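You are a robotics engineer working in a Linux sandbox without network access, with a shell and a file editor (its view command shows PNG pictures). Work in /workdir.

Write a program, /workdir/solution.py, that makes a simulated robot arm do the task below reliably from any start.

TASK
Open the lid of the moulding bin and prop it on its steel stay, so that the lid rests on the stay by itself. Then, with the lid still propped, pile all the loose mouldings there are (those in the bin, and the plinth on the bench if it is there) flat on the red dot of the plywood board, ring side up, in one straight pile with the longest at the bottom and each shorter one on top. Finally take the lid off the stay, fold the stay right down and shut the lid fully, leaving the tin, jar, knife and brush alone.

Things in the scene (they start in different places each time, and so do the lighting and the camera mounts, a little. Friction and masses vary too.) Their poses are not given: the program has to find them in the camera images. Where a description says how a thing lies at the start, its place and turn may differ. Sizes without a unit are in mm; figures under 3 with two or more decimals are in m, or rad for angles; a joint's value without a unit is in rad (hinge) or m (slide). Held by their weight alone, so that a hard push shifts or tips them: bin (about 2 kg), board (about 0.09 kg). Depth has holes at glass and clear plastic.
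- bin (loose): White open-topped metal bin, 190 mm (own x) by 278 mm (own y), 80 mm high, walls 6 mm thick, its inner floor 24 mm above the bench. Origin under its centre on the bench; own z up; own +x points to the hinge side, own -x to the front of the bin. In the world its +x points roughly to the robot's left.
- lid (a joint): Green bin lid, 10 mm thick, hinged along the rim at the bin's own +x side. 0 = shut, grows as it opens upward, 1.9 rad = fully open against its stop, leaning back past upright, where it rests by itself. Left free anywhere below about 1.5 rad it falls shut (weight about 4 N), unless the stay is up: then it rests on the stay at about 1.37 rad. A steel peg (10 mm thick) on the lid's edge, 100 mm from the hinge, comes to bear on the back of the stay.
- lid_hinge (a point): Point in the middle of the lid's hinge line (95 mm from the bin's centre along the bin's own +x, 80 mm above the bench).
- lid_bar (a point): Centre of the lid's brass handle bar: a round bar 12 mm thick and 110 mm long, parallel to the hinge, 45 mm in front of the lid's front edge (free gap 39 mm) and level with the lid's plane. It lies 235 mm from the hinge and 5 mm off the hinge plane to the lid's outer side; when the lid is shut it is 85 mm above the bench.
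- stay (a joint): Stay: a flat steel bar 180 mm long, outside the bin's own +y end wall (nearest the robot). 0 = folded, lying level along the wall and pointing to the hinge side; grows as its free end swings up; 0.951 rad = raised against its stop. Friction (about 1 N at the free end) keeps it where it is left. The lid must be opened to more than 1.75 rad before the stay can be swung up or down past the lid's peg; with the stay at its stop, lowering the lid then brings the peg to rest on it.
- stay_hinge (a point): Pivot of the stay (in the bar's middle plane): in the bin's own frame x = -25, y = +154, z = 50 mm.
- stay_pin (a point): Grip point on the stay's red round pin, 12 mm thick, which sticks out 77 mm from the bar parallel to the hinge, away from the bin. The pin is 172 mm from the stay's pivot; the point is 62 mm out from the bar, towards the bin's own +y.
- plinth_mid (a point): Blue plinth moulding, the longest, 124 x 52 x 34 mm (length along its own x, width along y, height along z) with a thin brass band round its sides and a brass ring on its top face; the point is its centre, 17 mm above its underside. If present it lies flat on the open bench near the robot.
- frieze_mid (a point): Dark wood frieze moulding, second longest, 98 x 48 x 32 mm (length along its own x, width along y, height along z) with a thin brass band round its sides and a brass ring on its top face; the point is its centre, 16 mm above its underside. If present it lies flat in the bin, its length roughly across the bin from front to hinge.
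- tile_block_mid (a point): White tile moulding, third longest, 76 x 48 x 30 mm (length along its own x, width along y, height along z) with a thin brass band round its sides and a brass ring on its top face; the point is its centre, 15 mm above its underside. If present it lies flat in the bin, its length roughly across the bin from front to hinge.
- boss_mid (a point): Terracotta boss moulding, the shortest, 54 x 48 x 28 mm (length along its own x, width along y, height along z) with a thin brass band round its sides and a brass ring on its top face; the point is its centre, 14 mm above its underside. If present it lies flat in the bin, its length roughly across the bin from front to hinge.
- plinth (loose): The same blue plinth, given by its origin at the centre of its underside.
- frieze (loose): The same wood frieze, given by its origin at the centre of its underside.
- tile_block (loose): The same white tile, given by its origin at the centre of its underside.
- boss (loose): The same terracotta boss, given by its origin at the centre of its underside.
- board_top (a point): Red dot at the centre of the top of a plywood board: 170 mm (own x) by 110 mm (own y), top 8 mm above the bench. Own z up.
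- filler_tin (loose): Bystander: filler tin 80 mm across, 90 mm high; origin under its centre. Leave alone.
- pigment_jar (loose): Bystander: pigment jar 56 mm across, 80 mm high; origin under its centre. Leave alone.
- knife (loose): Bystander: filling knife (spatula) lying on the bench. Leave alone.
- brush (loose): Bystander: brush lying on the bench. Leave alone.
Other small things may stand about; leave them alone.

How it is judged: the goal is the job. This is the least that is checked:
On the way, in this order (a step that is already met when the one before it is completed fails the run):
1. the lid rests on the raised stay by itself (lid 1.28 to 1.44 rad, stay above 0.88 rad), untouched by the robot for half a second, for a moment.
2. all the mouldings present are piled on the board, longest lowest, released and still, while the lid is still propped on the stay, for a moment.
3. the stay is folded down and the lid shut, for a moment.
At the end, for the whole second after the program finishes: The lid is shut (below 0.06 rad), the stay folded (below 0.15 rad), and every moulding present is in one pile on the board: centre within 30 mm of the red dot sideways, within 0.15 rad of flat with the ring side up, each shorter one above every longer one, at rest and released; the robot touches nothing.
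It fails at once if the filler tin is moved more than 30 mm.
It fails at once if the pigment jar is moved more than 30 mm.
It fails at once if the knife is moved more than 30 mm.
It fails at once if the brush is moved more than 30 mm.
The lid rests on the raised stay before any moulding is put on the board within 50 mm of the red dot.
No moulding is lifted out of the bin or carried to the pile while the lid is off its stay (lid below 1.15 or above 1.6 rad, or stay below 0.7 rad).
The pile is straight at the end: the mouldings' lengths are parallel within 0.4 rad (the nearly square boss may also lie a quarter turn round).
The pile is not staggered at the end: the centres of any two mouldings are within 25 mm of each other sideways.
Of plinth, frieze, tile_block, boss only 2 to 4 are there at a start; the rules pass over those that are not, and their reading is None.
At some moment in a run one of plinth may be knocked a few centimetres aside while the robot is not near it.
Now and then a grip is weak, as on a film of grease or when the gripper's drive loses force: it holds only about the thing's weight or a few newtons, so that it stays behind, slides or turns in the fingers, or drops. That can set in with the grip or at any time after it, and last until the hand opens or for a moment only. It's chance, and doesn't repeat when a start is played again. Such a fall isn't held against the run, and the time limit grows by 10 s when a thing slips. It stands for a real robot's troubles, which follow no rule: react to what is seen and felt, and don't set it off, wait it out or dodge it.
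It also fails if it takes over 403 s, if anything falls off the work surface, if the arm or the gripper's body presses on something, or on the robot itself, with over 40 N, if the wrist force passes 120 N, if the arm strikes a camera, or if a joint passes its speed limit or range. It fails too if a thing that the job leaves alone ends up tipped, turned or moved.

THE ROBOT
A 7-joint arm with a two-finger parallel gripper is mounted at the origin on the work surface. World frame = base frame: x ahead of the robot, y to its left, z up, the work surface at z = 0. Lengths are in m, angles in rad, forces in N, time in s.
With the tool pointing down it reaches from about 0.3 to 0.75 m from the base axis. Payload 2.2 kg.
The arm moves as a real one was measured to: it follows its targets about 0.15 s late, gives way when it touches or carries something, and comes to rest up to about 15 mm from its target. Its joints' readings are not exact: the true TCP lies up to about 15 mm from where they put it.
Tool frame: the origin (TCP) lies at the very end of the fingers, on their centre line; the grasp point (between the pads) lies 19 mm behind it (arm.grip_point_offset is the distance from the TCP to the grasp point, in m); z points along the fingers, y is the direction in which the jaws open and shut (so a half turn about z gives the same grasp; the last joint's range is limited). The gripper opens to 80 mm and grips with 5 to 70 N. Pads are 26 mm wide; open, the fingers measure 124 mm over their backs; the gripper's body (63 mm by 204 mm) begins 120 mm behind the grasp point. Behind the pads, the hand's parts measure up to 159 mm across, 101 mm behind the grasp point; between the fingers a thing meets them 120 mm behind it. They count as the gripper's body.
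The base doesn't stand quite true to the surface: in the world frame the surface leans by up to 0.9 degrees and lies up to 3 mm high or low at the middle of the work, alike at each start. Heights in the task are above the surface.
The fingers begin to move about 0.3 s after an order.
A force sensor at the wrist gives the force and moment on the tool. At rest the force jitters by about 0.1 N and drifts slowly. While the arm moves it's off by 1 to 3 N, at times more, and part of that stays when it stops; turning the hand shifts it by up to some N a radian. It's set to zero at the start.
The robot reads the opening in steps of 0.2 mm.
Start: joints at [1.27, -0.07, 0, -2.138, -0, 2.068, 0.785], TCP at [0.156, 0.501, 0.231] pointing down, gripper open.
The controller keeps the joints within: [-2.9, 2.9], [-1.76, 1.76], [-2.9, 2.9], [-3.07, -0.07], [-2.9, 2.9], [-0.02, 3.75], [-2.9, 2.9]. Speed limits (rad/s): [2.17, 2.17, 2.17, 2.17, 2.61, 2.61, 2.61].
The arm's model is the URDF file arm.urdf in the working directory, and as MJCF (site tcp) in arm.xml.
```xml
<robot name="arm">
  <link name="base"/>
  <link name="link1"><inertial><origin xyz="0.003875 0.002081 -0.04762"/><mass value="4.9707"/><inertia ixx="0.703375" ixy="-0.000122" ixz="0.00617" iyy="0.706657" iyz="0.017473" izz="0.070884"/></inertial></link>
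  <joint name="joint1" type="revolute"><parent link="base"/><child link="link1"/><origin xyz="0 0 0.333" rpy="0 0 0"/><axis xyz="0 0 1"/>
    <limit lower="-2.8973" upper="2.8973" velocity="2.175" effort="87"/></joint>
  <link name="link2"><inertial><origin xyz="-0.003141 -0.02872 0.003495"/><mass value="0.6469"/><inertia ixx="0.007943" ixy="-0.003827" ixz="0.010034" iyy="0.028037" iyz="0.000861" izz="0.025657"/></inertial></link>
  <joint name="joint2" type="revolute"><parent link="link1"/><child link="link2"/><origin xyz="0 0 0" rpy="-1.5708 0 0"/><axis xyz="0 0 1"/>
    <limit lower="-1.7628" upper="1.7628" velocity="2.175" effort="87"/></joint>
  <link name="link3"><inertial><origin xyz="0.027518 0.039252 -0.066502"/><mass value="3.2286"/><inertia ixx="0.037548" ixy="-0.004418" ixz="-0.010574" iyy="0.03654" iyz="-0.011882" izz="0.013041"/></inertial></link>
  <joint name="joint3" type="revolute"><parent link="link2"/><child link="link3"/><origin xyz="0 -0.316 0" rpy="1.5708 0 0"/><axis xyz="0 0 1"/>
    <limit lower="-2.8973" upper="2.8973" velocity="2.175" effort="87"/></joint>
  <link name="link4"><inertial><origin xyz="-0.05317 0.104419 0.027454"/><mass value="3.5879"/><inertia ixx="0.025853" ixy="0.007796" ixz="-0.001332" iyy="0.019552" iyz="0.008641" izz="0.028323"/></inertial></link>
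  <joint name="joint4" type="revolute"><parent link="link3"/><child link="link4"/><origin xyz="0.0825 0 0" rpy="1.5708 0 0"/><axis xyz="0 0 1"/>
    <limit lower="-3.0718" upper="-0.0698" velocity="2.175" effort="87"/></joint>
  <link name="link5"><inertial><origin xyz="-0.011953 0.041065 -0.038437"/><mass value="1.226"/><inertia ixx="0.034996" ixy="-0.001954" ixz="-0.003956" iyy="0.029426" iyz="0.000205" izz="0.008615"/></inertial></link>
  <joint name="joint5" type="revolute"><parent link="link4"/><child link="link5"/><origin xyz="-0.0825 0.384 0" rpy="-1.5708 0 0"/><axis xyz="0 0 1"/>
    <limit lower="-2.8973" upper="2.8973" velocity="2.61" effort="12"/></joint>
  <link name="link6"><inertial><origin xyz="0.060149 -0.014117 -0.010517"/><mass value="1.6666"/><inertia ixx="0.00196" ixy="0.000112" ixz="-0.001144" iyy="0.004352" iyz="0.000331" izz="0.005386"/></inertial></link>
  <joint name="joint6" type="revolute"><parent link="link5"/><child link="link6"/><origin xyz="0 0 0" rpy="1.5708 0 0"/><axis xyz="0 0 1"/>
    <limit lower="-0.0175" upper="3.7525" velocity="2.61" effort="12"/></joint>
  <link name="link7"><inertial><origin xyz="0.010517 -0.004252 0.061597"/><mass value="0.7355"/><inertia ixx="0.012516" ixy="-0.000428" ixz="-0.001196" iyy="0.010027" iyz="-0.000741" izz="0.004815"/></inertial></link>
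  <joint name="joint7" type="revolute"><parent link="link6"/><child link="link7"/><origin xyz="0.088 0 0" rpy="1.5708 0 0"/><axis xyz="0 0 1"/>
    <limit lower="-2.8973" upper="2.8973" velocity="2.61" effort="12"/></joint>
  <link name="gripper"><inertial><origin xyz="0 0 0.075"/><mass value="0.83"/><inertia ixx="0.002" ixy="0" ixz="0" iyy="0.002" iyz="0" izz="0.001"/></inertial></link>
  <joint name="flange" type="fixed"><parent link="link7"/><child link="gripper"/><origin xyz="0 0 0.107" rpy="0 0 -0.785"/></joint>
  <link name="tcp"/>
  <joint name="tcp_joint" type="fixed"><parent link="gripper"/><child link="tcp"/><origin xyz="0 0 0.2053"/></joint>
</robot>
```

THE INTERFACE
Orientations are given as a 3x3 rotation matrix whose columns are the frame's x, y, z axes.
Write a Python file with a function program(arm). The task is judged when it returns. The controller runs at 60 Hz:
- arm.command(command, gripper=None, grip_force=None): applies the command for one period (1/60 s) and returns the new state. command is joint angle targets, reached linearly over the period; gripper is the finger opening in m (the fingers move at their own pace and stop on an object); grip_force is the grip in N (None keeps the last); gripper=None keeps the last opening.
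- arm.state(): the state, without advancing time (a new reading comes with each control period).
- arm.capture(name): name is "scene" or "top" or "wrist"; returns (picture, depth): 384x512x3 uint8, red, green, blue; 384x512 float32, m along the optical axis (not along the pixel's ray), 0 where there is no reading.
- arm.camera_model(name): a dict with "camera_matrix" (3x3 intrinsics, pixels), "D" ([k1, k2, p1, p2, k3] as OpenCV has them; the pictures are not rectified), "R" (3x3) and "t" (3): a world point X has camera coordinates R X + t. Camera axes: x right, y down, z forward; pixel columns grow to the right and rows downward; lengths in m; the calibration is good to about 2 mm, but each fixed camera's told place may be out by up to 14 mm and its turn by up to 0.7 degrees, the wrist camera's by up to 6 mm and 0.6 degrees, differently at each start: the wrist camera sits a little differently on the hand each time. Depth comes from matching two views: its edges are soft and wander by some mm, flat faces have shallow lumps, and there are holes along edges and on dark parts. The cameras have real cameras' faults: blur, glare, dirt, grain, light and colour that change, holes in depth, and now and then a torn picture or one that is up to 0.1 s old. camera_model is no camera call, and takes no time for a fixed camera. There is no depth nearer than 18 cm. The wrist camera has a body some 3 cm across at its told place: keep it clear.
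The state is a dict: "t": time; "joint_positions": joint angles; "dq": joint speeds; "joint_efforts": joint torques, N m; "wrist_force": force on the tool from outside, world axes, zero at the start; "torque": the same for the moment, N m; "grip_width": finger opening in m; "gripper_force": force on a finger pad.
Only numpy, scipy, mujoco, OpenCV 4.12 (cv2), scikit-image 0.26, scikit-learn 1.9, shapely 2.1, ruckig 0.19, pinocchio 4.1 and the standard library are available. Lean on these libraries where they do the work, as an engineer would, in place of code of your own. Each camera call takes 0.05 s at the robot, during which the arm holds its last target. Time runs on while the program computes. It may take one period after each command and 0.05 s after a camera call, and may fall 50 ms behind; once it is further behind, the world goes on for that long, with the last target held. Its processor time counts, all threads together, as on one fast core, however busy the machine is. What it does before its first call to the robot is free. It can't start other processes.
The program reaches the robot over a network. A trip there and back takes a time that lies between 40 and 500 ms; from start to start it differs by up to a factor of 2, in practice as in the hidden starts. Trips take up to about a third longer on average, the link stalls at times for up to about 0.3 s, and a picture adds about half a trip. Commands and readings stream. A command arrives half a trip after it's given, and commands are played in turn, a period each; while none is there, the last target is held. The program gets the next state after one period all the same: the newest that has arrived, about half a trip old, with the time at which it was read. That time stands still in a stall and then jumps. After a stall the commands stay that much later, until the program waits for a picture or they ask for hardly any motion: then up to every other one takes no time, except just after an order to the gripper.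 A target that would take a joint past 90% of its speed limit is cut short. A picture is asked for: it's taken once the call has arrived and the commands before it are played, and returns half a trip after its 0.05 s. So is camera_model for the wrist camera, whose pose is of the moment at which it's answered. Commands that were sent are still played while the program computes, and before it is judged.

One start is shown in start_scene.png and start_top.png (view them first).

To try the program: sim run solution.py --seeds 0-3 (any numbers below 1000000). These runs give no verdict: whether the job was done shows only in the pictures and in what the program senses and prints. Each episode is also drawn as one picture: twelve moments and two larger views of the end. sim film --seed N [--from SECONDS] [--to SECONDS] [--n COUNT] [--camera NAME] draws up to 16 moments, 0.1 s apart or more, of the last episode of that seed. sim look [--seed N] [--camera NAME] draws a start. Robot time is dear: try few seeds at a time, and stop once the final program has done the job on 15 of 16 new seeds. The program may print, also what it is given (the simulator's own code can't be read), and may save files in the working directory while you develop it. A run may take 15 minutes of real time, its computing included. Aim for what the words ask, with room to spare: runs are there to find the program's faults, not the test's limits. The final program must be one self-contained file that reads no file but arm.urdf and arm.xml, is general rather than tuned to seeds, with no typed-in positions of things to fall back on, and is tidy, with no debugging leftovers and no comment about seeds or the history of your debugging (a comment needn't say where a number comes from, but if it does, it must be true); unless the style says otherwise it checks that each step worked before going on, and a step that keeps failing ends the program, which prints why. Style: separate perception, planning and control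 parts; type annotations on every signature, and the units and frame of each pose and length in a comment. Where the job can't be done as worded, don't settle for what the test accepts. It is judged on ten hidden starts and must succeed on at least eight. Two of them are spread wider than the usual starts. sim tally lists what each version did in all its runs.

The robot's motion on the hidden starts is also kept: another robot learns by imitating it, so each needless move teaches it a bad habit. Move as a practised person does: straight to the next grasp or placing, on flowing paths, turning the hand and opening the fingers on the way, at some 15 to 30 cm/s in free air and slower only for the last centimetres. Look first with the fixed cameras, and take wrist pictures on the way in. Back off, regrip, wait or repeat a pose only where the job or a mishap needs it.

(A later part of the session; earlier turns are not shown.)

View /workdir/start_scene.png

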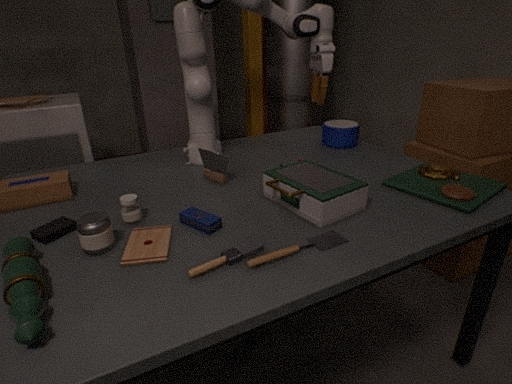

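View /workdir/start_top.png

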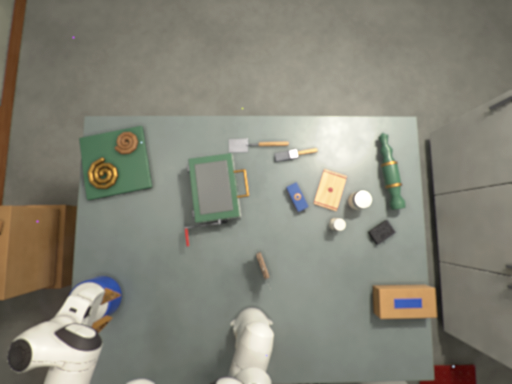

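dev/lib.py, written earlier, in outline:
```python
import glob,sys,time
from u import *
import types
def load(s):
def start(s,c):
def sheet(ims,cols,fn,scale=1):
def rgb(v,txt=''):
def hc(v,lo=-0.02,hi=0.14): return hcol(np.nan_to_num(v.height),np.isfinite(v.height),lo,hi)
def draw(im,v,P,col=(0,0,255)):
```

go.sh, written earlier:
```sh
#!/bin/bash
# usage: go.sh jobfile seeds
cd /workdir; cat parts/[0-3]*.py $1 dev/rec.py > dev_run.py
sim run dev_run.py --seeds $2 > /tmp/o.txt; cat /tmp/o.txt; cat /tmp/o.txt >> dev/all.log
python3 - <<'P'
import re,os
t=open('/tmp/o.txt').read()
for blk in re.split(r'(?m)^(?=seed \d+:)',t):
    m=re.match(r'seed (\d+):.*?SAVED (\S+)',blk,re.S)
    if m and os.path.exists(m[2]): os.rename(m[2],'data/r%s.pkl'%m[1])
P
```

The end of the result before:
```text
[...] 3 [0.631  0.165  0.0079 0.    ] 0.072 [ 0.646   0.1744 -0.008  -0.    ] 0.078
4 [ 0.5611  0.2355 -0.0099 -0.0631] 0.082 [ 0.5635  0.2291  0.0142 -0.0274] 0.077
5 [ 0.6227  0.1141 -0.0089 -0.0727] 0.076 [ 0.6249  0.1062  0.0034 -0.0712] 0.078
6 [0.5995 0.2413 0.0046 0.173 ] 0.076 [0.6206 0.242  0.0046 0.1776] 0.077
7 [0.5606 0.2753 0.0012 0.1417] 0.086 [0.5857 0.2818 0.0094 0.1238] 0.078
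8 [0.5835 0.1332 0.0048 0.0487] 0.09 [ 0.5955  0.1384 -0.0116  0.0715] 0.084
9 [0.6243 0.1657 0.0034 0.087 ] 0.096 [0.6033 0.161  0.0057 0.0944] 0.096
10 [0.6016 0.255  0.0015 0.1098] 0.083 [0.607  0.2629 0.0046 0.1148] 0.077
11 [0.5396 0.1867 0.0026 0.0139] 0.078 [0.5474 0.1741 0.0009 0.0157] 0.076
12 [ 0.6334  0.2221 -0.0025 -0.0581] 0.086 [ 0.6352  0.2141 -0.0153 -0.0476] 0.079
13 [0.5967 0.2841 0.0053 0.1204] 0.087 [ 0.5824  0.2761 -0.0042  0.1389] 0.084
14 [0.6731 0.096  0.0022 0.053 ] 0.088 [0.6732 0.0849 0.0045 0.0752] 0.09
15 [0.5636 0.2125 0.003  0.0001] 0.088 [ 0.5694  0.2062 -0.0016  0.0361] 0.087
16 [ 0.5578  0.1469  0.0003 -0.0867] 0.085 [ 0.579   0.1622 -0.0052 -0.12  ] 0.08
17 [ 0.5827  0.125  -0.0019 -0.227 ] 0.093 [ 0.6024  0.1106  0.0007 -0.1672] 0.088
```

```bash
cd /workdir; dev/go.sh dev/t1.py 3
```

```text
seed 3: ran (31.36 s, 0.13 s of it while the program computed)
  peaks (forces smoothed over 0.04 s; joint_speed as a share of its limit): {'wrist_N': 4.62, 'joint_speed': 0.62}
  printed:
    top bin [0.6343 0.1664 0.0074] 1.6046602623693629 [ 0.0793  0.0233 -0.1832]
    wrist bin [0.6285 0.1753 0.0041] 1.5893536071792997 (0.0031052397476243714, array([-0.1388,  0.    ,  0.0857]))
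    lid t 6.175 w 0.009405 err [-0.5195  0.1952  0.4852] [ 0.0294 -0.6771  0.103 ]
      end 0.009405 [-1.0022 -0.7708  0.6186] [-0.3761 -0.6135  0.5432]
    (-0.008890150081097122, array([0.1471, 0.216 , 0.0485])) [0.147 0.216 0.05 ]
    stay t 15.1 w 0.009405 err [ 0.3604 -0.2846  0.7069] [-0.8488 -1.6925  0.8216]
      end 0.009405 [-0.6795  3.9992 -0.0407] [-0.6957  1.6107 -0.7553]
    (0.9419039447020368, array([0.0748, 0.216 , 0.1872])) [0.0749 0.216  0.19  ]
    (1.899469323378846, array([0.1757, 0.    , 0.3012])) [0.1757 0.     0.3008]
    lid t 23.7 w 0.009405 err [-0.6352 -0.9653 -0.0596] [-1.228   0.2963  0.6284]
      end 0.009405 [ 0.4497  1.8024 -0.2167] [0.0214 0.1737 0.0363]
    SAVED data/run_203cbbd8.pkl
seed 3 drawn, picture: /workdir/pics/film_20_3.png
1 run
```

View /workdir/pics/film_20_3.png

```bash
cd /workdir; cat > dev/show.py <<'E'
import sys; sys.path.insert(0,'dev')
from lib import *
R,V=load(sys.argv[1])
sel=[int(a) for a in sys.argv[2:]]
if sel: sheet([f for i in sel for f in (rgb(V[i],'%d %s %.1f'%(i,V[i].name,V[i].t)),hc(V[i]))],4 if len(sel)>2 else 2,'pics/a.png',0.9 if len(sel)>2 else 1.5)
else: sheet([rgb(v,'%d %s %.1f'%(i,v.name,v.t)) for i,v in enumerate(V)],5,'pics/a.png',0.7)
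L=R['log'];T=np.array([l[2]['t'] for l in L]);F=np.array([l[2]['wrist_force'] for l in L])
P=np.array([AM.tool(l[2]['joint_positions']+JOINT_OFFSETS).origin for l in L]);Pd=np.array([AM.tool(l[3]).origin for l in L])
E=np.array([min((P[i]-Pd[max(0,i-45):i+1]),key=np.linalg.norm) for i in range(len(L))])
sp=np.linalg.norm(np.gradient(Pd,axis=0),axis=1)*60
cv2.imwrite('pics/b.png',np.vstack([plot([(T,F[:,k]) for k in range(3)],title='F'),plot([(T,1000*E[:,k]) for k in range(3)],title='err mm'),plot([(T,np.array([l[2]['grip_width'] for l in L])),(T,np.array([l[1] for l in L])),(T,np.array([l[2]['gripper_force'] for l in L])/1000)],title='grip'),plot([(T,sp),(T,P[:,2])],title='speed,z'),plot([(T,np.array([l[2]['dq'][k] for l in L])) for k in range(7)],title='dq')]))
E
python3 dev/show.py 3; cp pics/a.png pics/c.png;  python3 dev/show.py 3 3 5 7 10 12 13
```

View /workdir/pics/c.png

View /workdir/pics/a.png

View /workdir/pics/b.png

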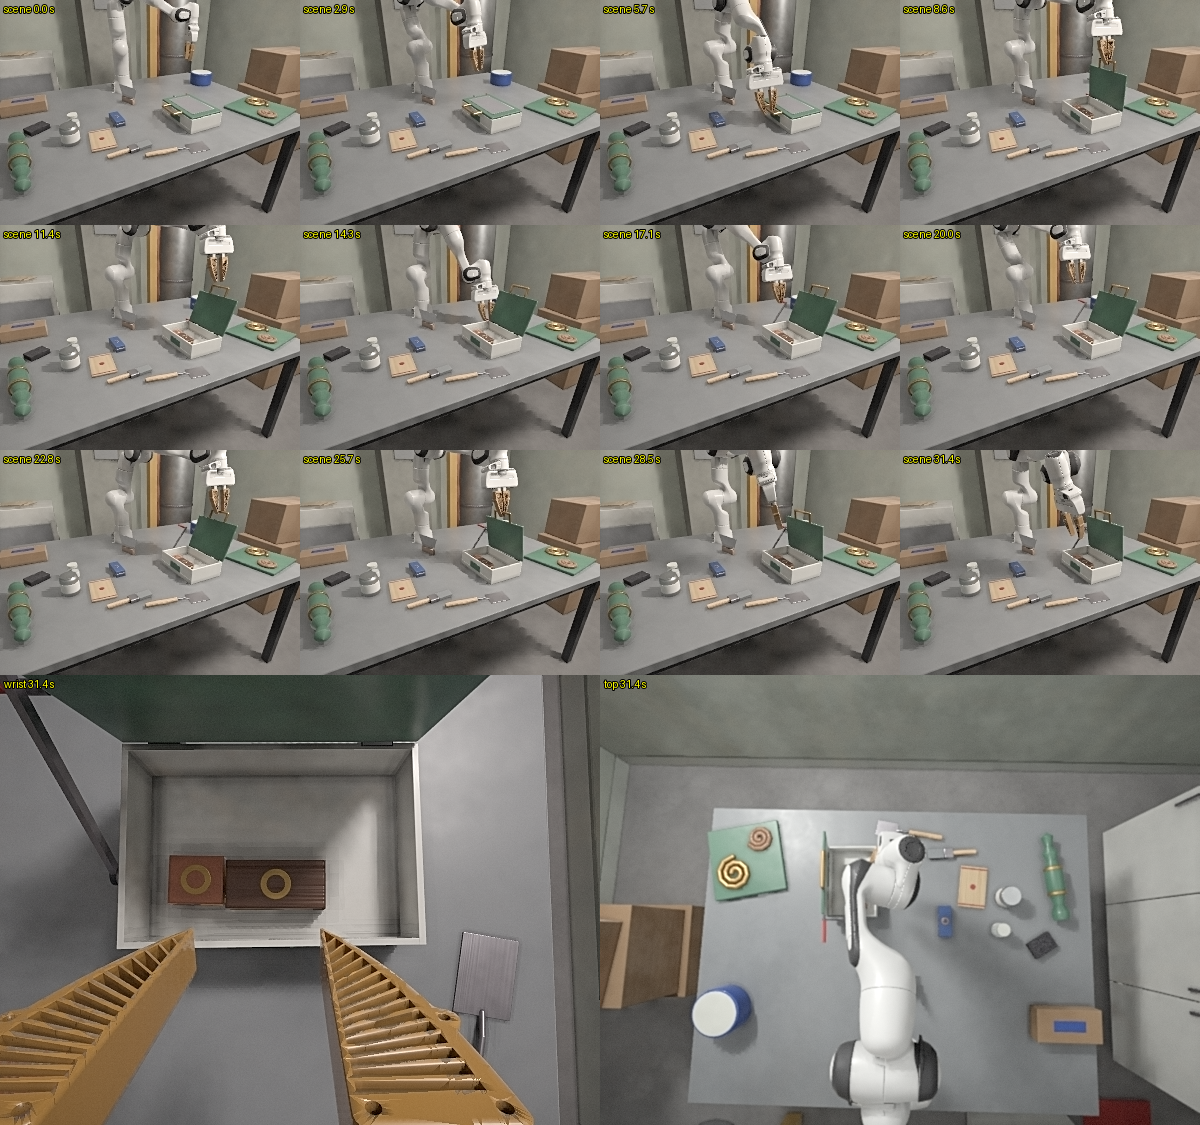

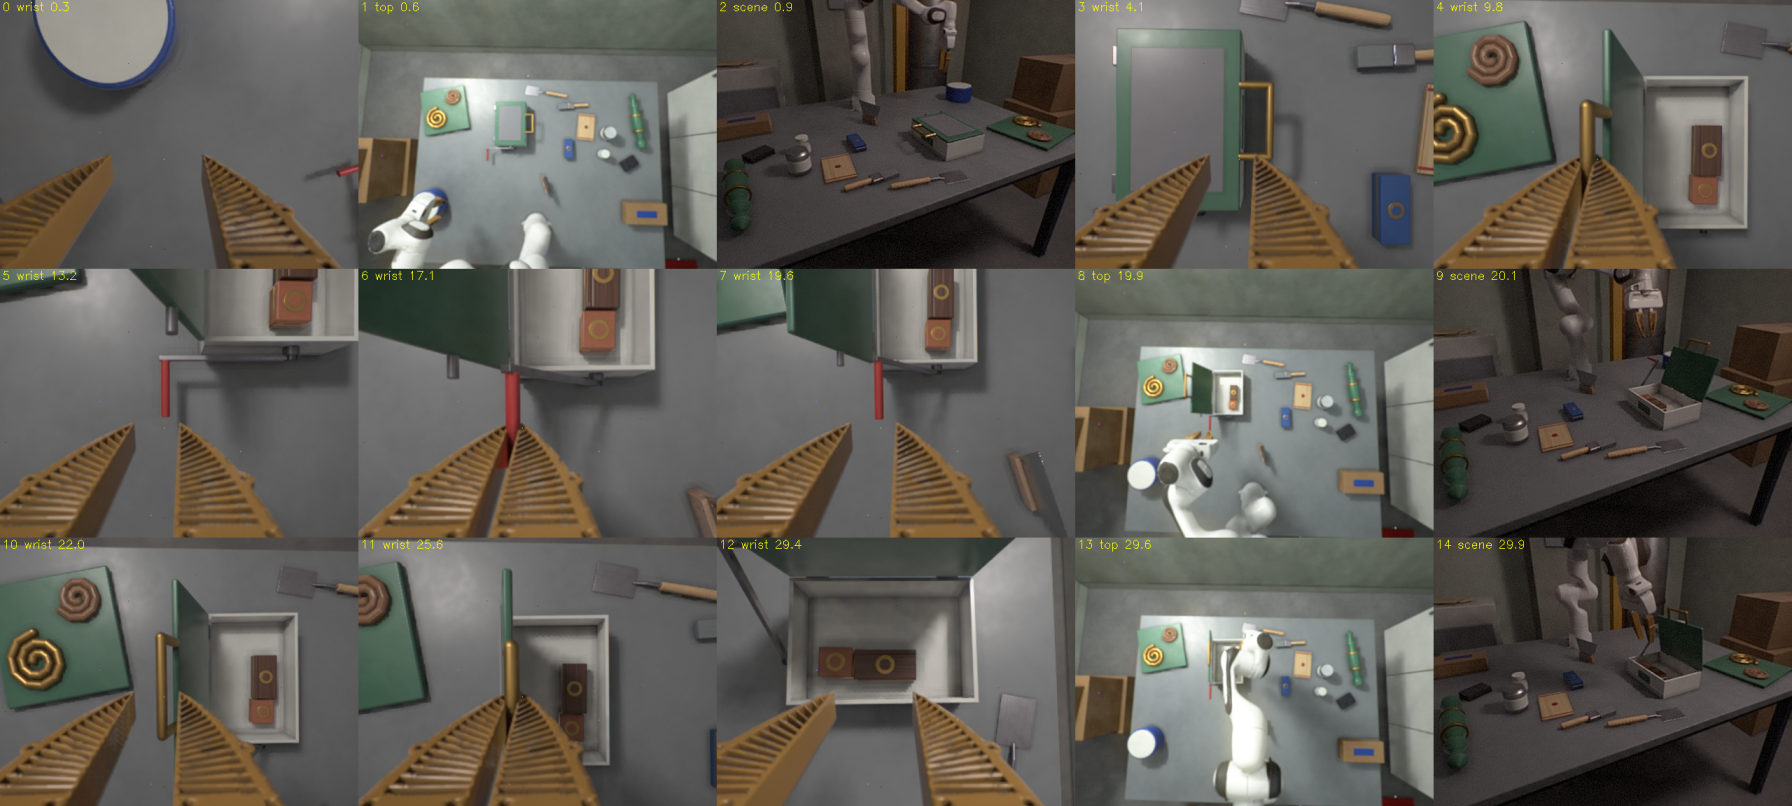

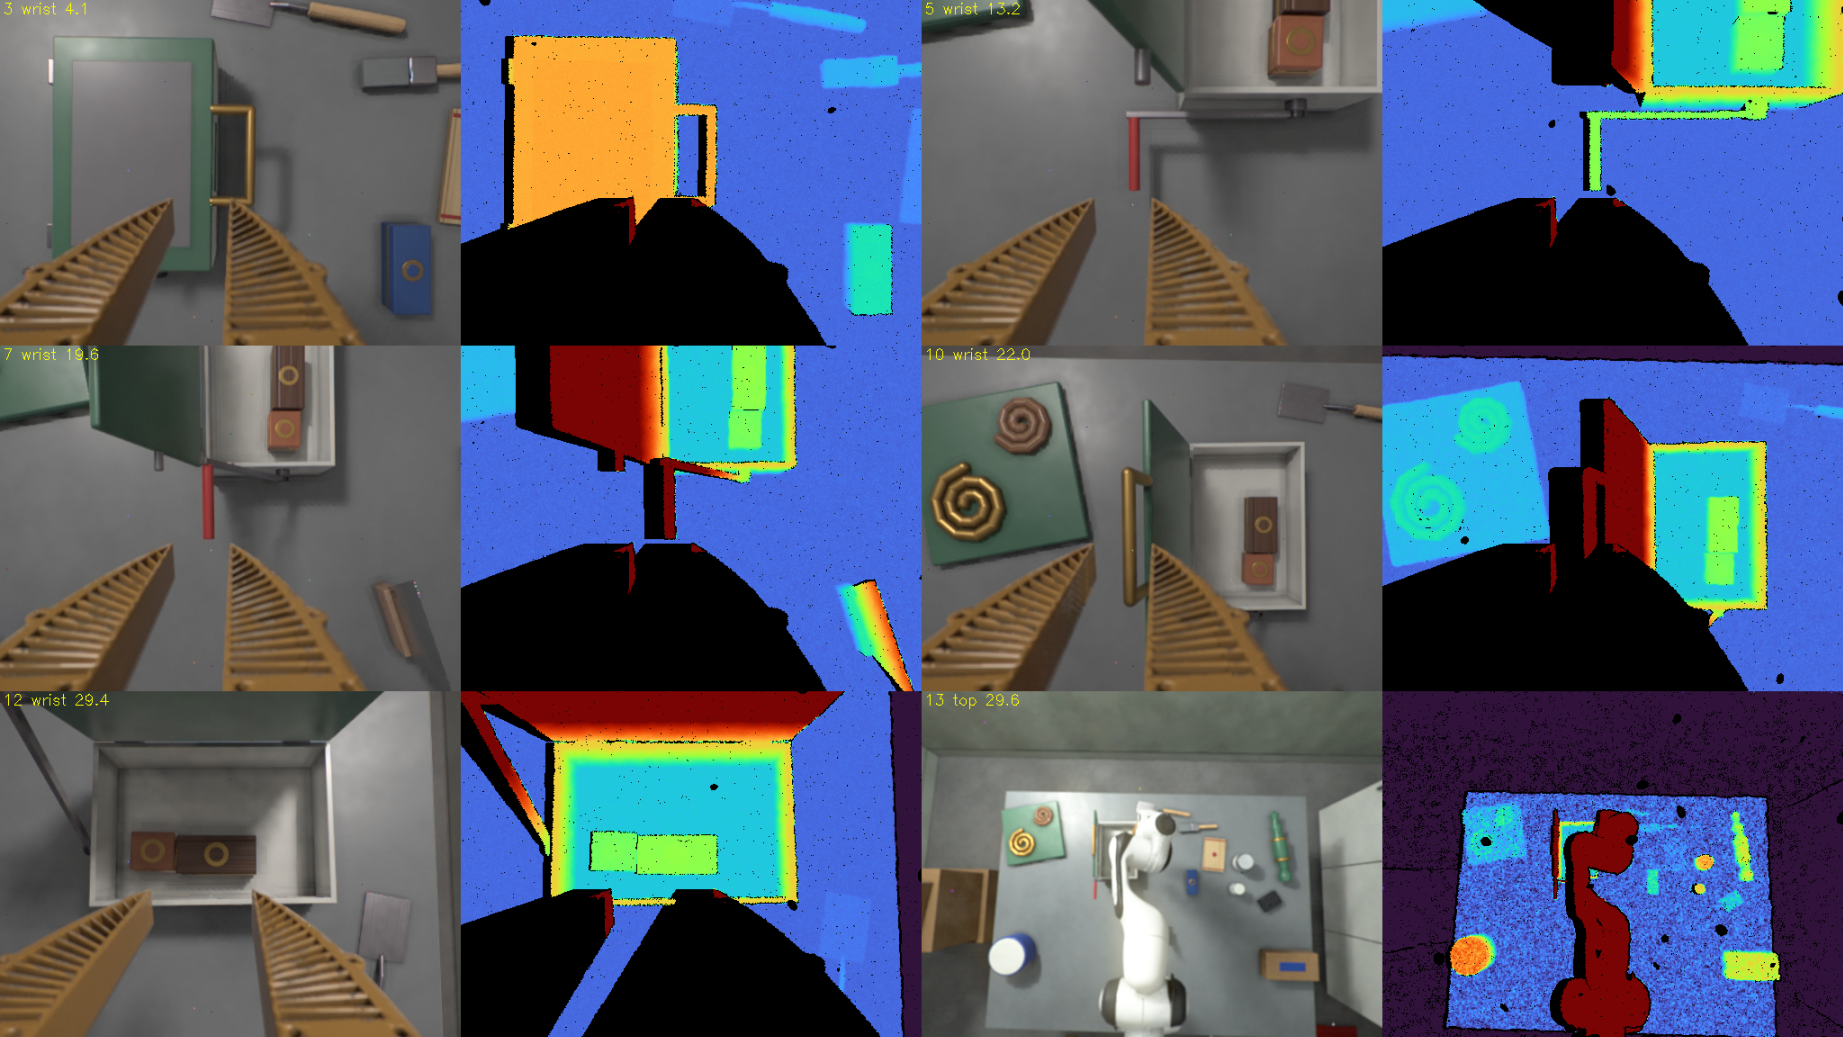

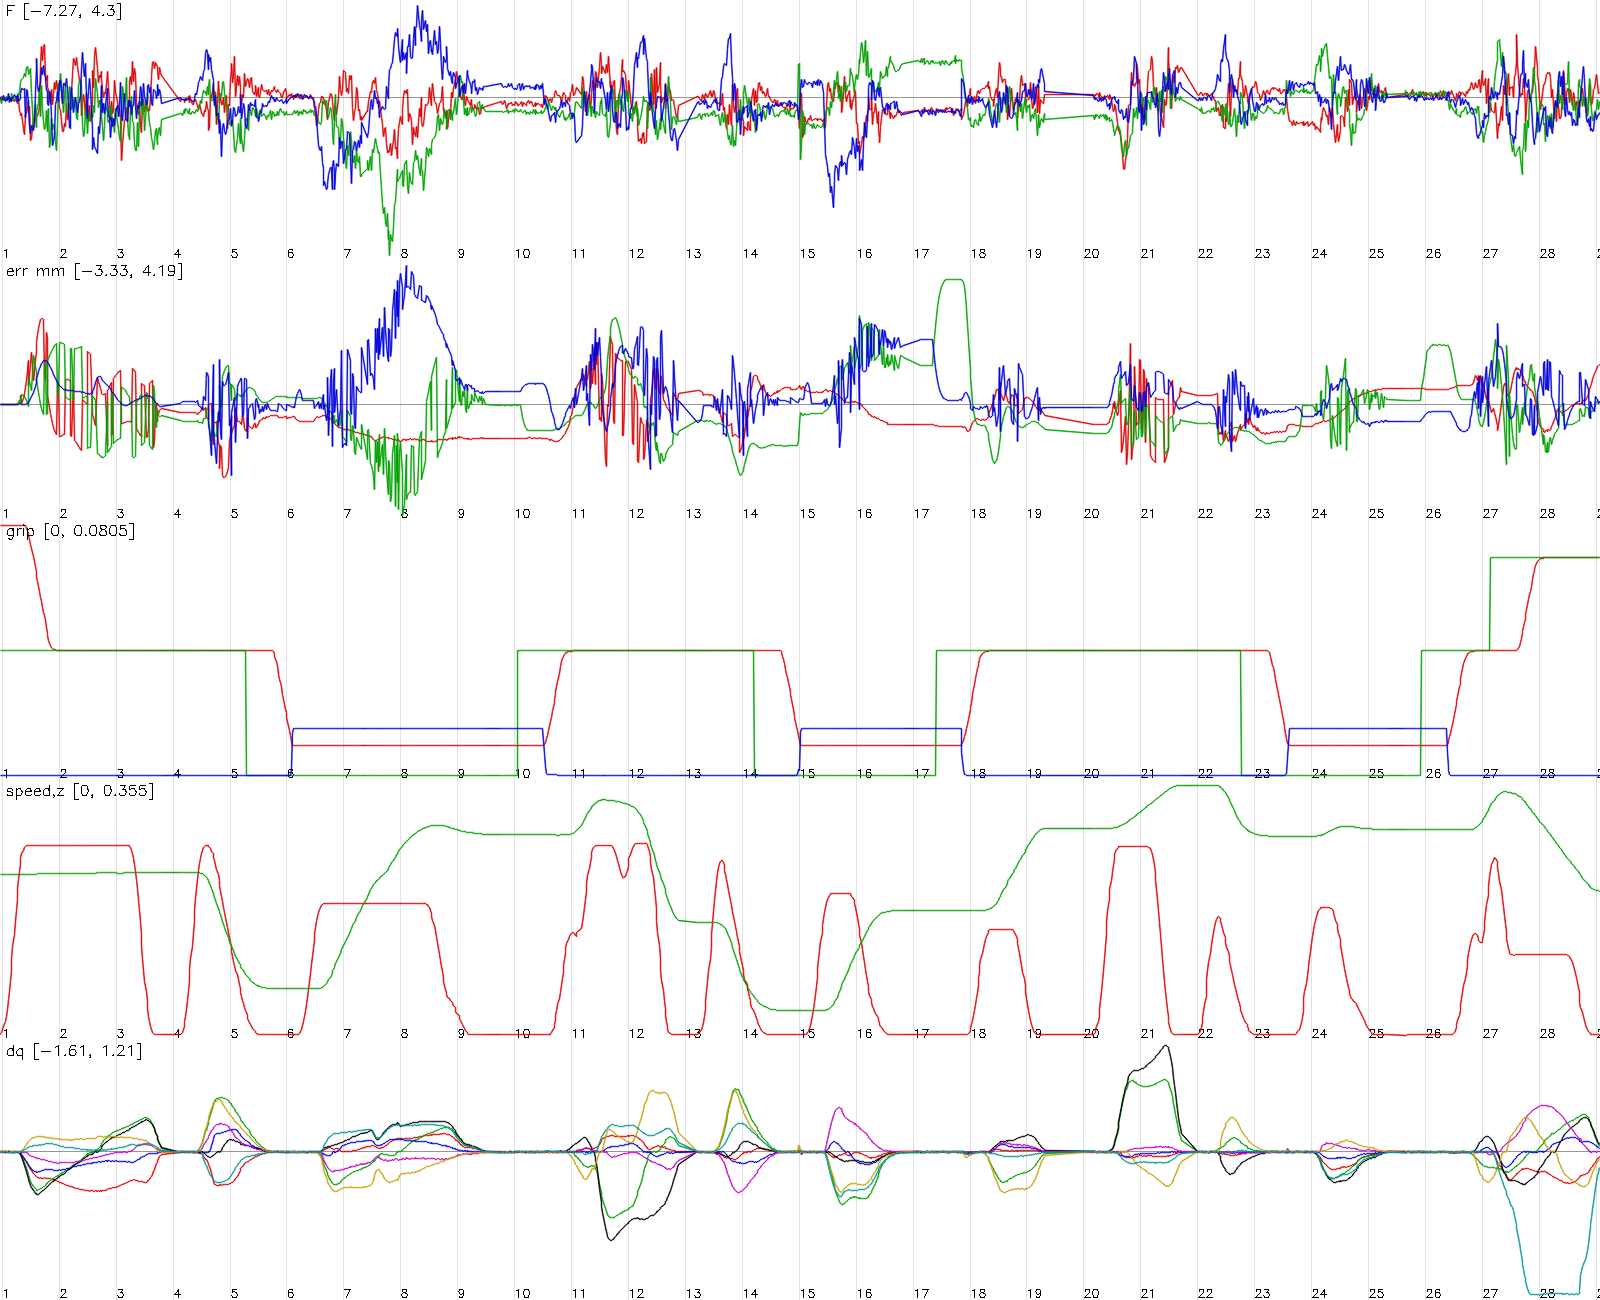

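```bash
cd /workdir; cp data/r3.pkl data/r3a.pkl; cat > dev/t2.py <<'E'
def program(arm):
    c=Controller(arm); cams=Cameras(arm,c); REC['c']=c
    top=cams.fixed('top'); cams.fixed('scene')
    b=find_bin(top)
    g=rod_grasp(b,LID.rod(0))
    c.follow([Leg(shifted(g,b.axes@(0.05,0.06,0)+UP*0.16),FREE,0.04)])
    v=cams.wrist(); b=find_bin(v,b); print('wrist bin',b.origin,b.yaw,find_rod(v,b,LID))
    g=rod_grasp(b,LID.rod(0))
    c.follow([Leg(backed_off(g,0.05),FREE),Leg(backed_off(g,0.012),NEAR),Leg(g,FINE)])
    w=c.grip(15); print('w',w,'err',1000*(c.tool().origin-g[:3]))
    c.follow(swing(b,LID,0,1.85)); c.hold(0.5); print('  end',c.width,1000*(c.tool().origin-c.pose[:3]),c.state['wrist_force'])
    c.release(0.04)
    look=hand_pose(b.to_world((0.0,0.13,0.22)),b.yaw-np.pi/2,0.3)
    c.follow([Leg(backed_off(c.pose,0.055),NEAR),Leg(shifted(backed_off(c.pose,0.055),b.axes@(-0.06,0.04,0))),Leg(look,FREE,0.07)])
    v=cams.wrist(); cams.fixed('top'); cams.fixed('scene')
E
dev/go.sh dev/t2.py 4-15 | grep -v -e drawn -e SAVED -e printed
python3 - <<'E'
import sys; sys.path.insert(0,'dev')
from lib import *
a=[];b=[]
for s in range(4,16):
    R,V=load(s);a.append(rgb(V[4],str(s))[:260,60:430]);b.append(hc(V[4],0.01,0.09)[:260,60:430])
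sheet(a,4,'pics/a.png',1.25);sheet(b,4,'pics/b.png',1.25)
E
```

View /workdir/pics/a.png

View /workdir/pics/b.png

```text
seed 4: ran (14.97 s, 0.07 s of it while the program computed)
  peaks (forces smoothed over 0.04 s; joint_speed as a share of its limit): {'wrist_N': 4.18, 'joint_speed': 0.53}
    wrist bin [0.5651 0.2338 0.0024] 1.533014884144411 (0.004759882938298752, array([-0.1397,  0.    ,  0.0861]))
    w 0.009405 err [-0.4693  0.1553  0.3857]
      end 0.009405 [-0.4392 -5.3224  2.5538] [0.2377 1.9656 1.5145]
seed 5: ran (14.73 s, 0.07 s of it while the program computed)
  peaks (forces smoothed over 0.04 s; joint_speed as a share of its limit): {'wrist_N': 4.16, 'joint_speed': 0.5}
    wrist bin [0.6203 0.1132 0.0034] 1.502168355067797 (0.003520861141001609, array([-0.1394,  0.    ,  0.0858]))
    w 0.009405 err [-0.3669  0.8008  0.4537]
      end 0.009405 [-1.6926 -2.5105  2.1946] [ 0.4168 -0.2174  1.9195]
seed 6: ran (14.88 s, 0.07 s of it while the program computed)
  peaks (forces smoothed over 0.04 s; joint_speed as a share of its limit): {'wrist_N': 4.14, 'joint_speed': 0.51}
    wrist bin [0.6033 0.2463 0.0048] 1.729953692262746 (0.0019856444710139756, array([-0.1387,  0.    ,  0.0854]))
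    w 0.009405 err [-0.5478  0.164   0.4979]
      end 0.009405 [-0.7322 -4.4312  2.0614] [ 0.835  -0.9287  1.4079]
seed 7: ran (15.1 s, 0.06 s of it while the program computed)
  peaks (forces smoothed over 0.04 s; joint_speed as a share of its limit): {'wrist_N': 4.41, 'joint_speed': 0.51}
    wrist bin [0.5638 0.2783 0.0034] 1.7186807303498184 (0.0038835115043849918, array([-0.1401,  0.    ,  0.0859]))
    w 0.009405 err [-0.6027  0.7174  0.4876]
      end 0.009405 [ 0.1913 -4.7994  3.3363] [-0.784  -0.9556  1.2349]
seed 8: ran (14.64 s, 0.07 s of it while the program computed)
  peaks (forces smoothed over 0.04 s; joint_speed as a share of its limit): {'wrist_N': 4.6, 'joint_speed': 0.47}
    wrist bin [0.5792 0.139  0.0031] 1.6127820859099784 (0.003650135065415877, array([-0.1403,  0.    ,  0.0859]))
    w 0.009405 err [-0.2248  1.2798  0.4709]
      end 0.009405 [-2.     -2.005   1.8794] [-2.7811  4.0158  0.6217]
seed 9: ran (15.17 s, 0.07 s of it while the program computed)
  peaks (forces smoothed over 0.04 s; joint_speed as a share of its limit): {'wrist_N': 4.51, 'joint_speed': 0.47}
    wrist bin [0.6105 0.1601 0.0026] 1.6559489344376723 (0.004347023561385005, array([-0.1401,  0.    ,  0.086 ]))
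    w 0.009405 err [-0.3907  0.3176  0.5056]
      end 0.009405 [ 0.7463 -4.7491  2.6477] [-0.676  -1.0974  1.0526]
seed 10: ran (15.47 s, 0.07 s of it while the program computed)
  peaks (forces smoothed over 0.04 s; joint_speed as a share of its limit): {'wrist_N': 3.59, 'joint_speed': 0.53}
    wrist bin [0.5988 0.2547 0.0036] 1.6751781505299137 (0.0025301561906284436, array([-0.1388,  0.    ,  0.0856]))
    w 0.009405 err [-0.5658  0.0198  0.4782]
      end 0.009405 [ 0.7053 -6.1986  2.4582] [1.1892 0.5866 0.6234]
seed 11: ran (14.22 s, 0.07 s of it while the program computed)
  peaks (forces smoothed over 0.04 s; joint_speed as a share of its limit): {'wrist_N': 5.54, 'joint_speed': 0.49}
    wrist bin [0.5514 0.1847 0.0036] 1.575573551401025 (0.002365158073139945, array([-0.1401,  0.    ,  0.0856]))
    w 0.009405 err [-0.3865  1.4173  0.4552]
      end 0.009405 [-3.1624 -1.209   3.1215] [-2.8048  1.2328  2.4156]
seed 12: ran (14.83 s, 0.07 s of it while the program computed)
  peaks (forces smoothed over 0.04 s; joint_speed as a share of its limit): {'wrist_N': 3.83, 'joint_speed': 0.58}
    wrist bin [0.6293 0.2147 0.0045] 1.5215004594574462 (0.0030952406129949686, array([-0.139 ,  0.    ,  0.0857]))
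    w 0.009405 err [-0.6492 -0.0642  0.4094]
      end 0.009405 [-1.9985 -4.668   1.7279] [-0.106   1.1062  0.7604]
seed 13: ran (15.43 s, 0.07 s of it while the program computed)
  peaks (forces smoothed over 0.04 s; joint_speed as a share of its limit): {'wrist_N': 4.38, 'joint_speed': 0.53}
    wrist bin [0.5835 0.274  0.0039] 1.6892134742155938 (0.004601788123792954, array([-0.1405,  0.    ,  0.0861]))
    w 0.009405 err [-0.6782  0.8076  0.4612]
      end 0.009405 [ 0.9142 -9.6755  5.2164] [1.1155 1.4493 2.0354]
seed 14: ran (15.16 s, 0.06 s of it while the program computed)
  peaks (forces smoothed over 0.04 s; joint_speed as a share of its limit): {'wrist_N': 3.85, 'joint_speed': 0.47}
    wrist bin [0.6768 0.0829 0.0034] 1.6486779048984332 (0.0026133368039670504, array([-0.1393,  0.    ,  0.0856]))
    w 0.009405 err [-0.2624  0.0201  0.6004]
      end 0.009405 [ 0.8926 -5.2336  1.452 ] [ 1.0392  0.2192 -0.8109]
seed 15: ran (14.03 s, 0.07 s of it while the program computed)
  peaks (forces smoothed over 0.04 s; joint_speed as a share of its limit): {'wrist_N': 4.58, 'joint_speed': 0.51}
    wrist bin [0.5607 0.2066 0.0049] 1.5611415446219448 (0.0032316802259099776, array([-0.1393,  0.    ,  0.0857]))
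    w 0.009405 err [-0.4337  0.2275  0.4061]
      end 0.009405 [ -2.6675 -10.7889   3.8224] [-1.5582 -0.2964  1.7199]
12 run
```

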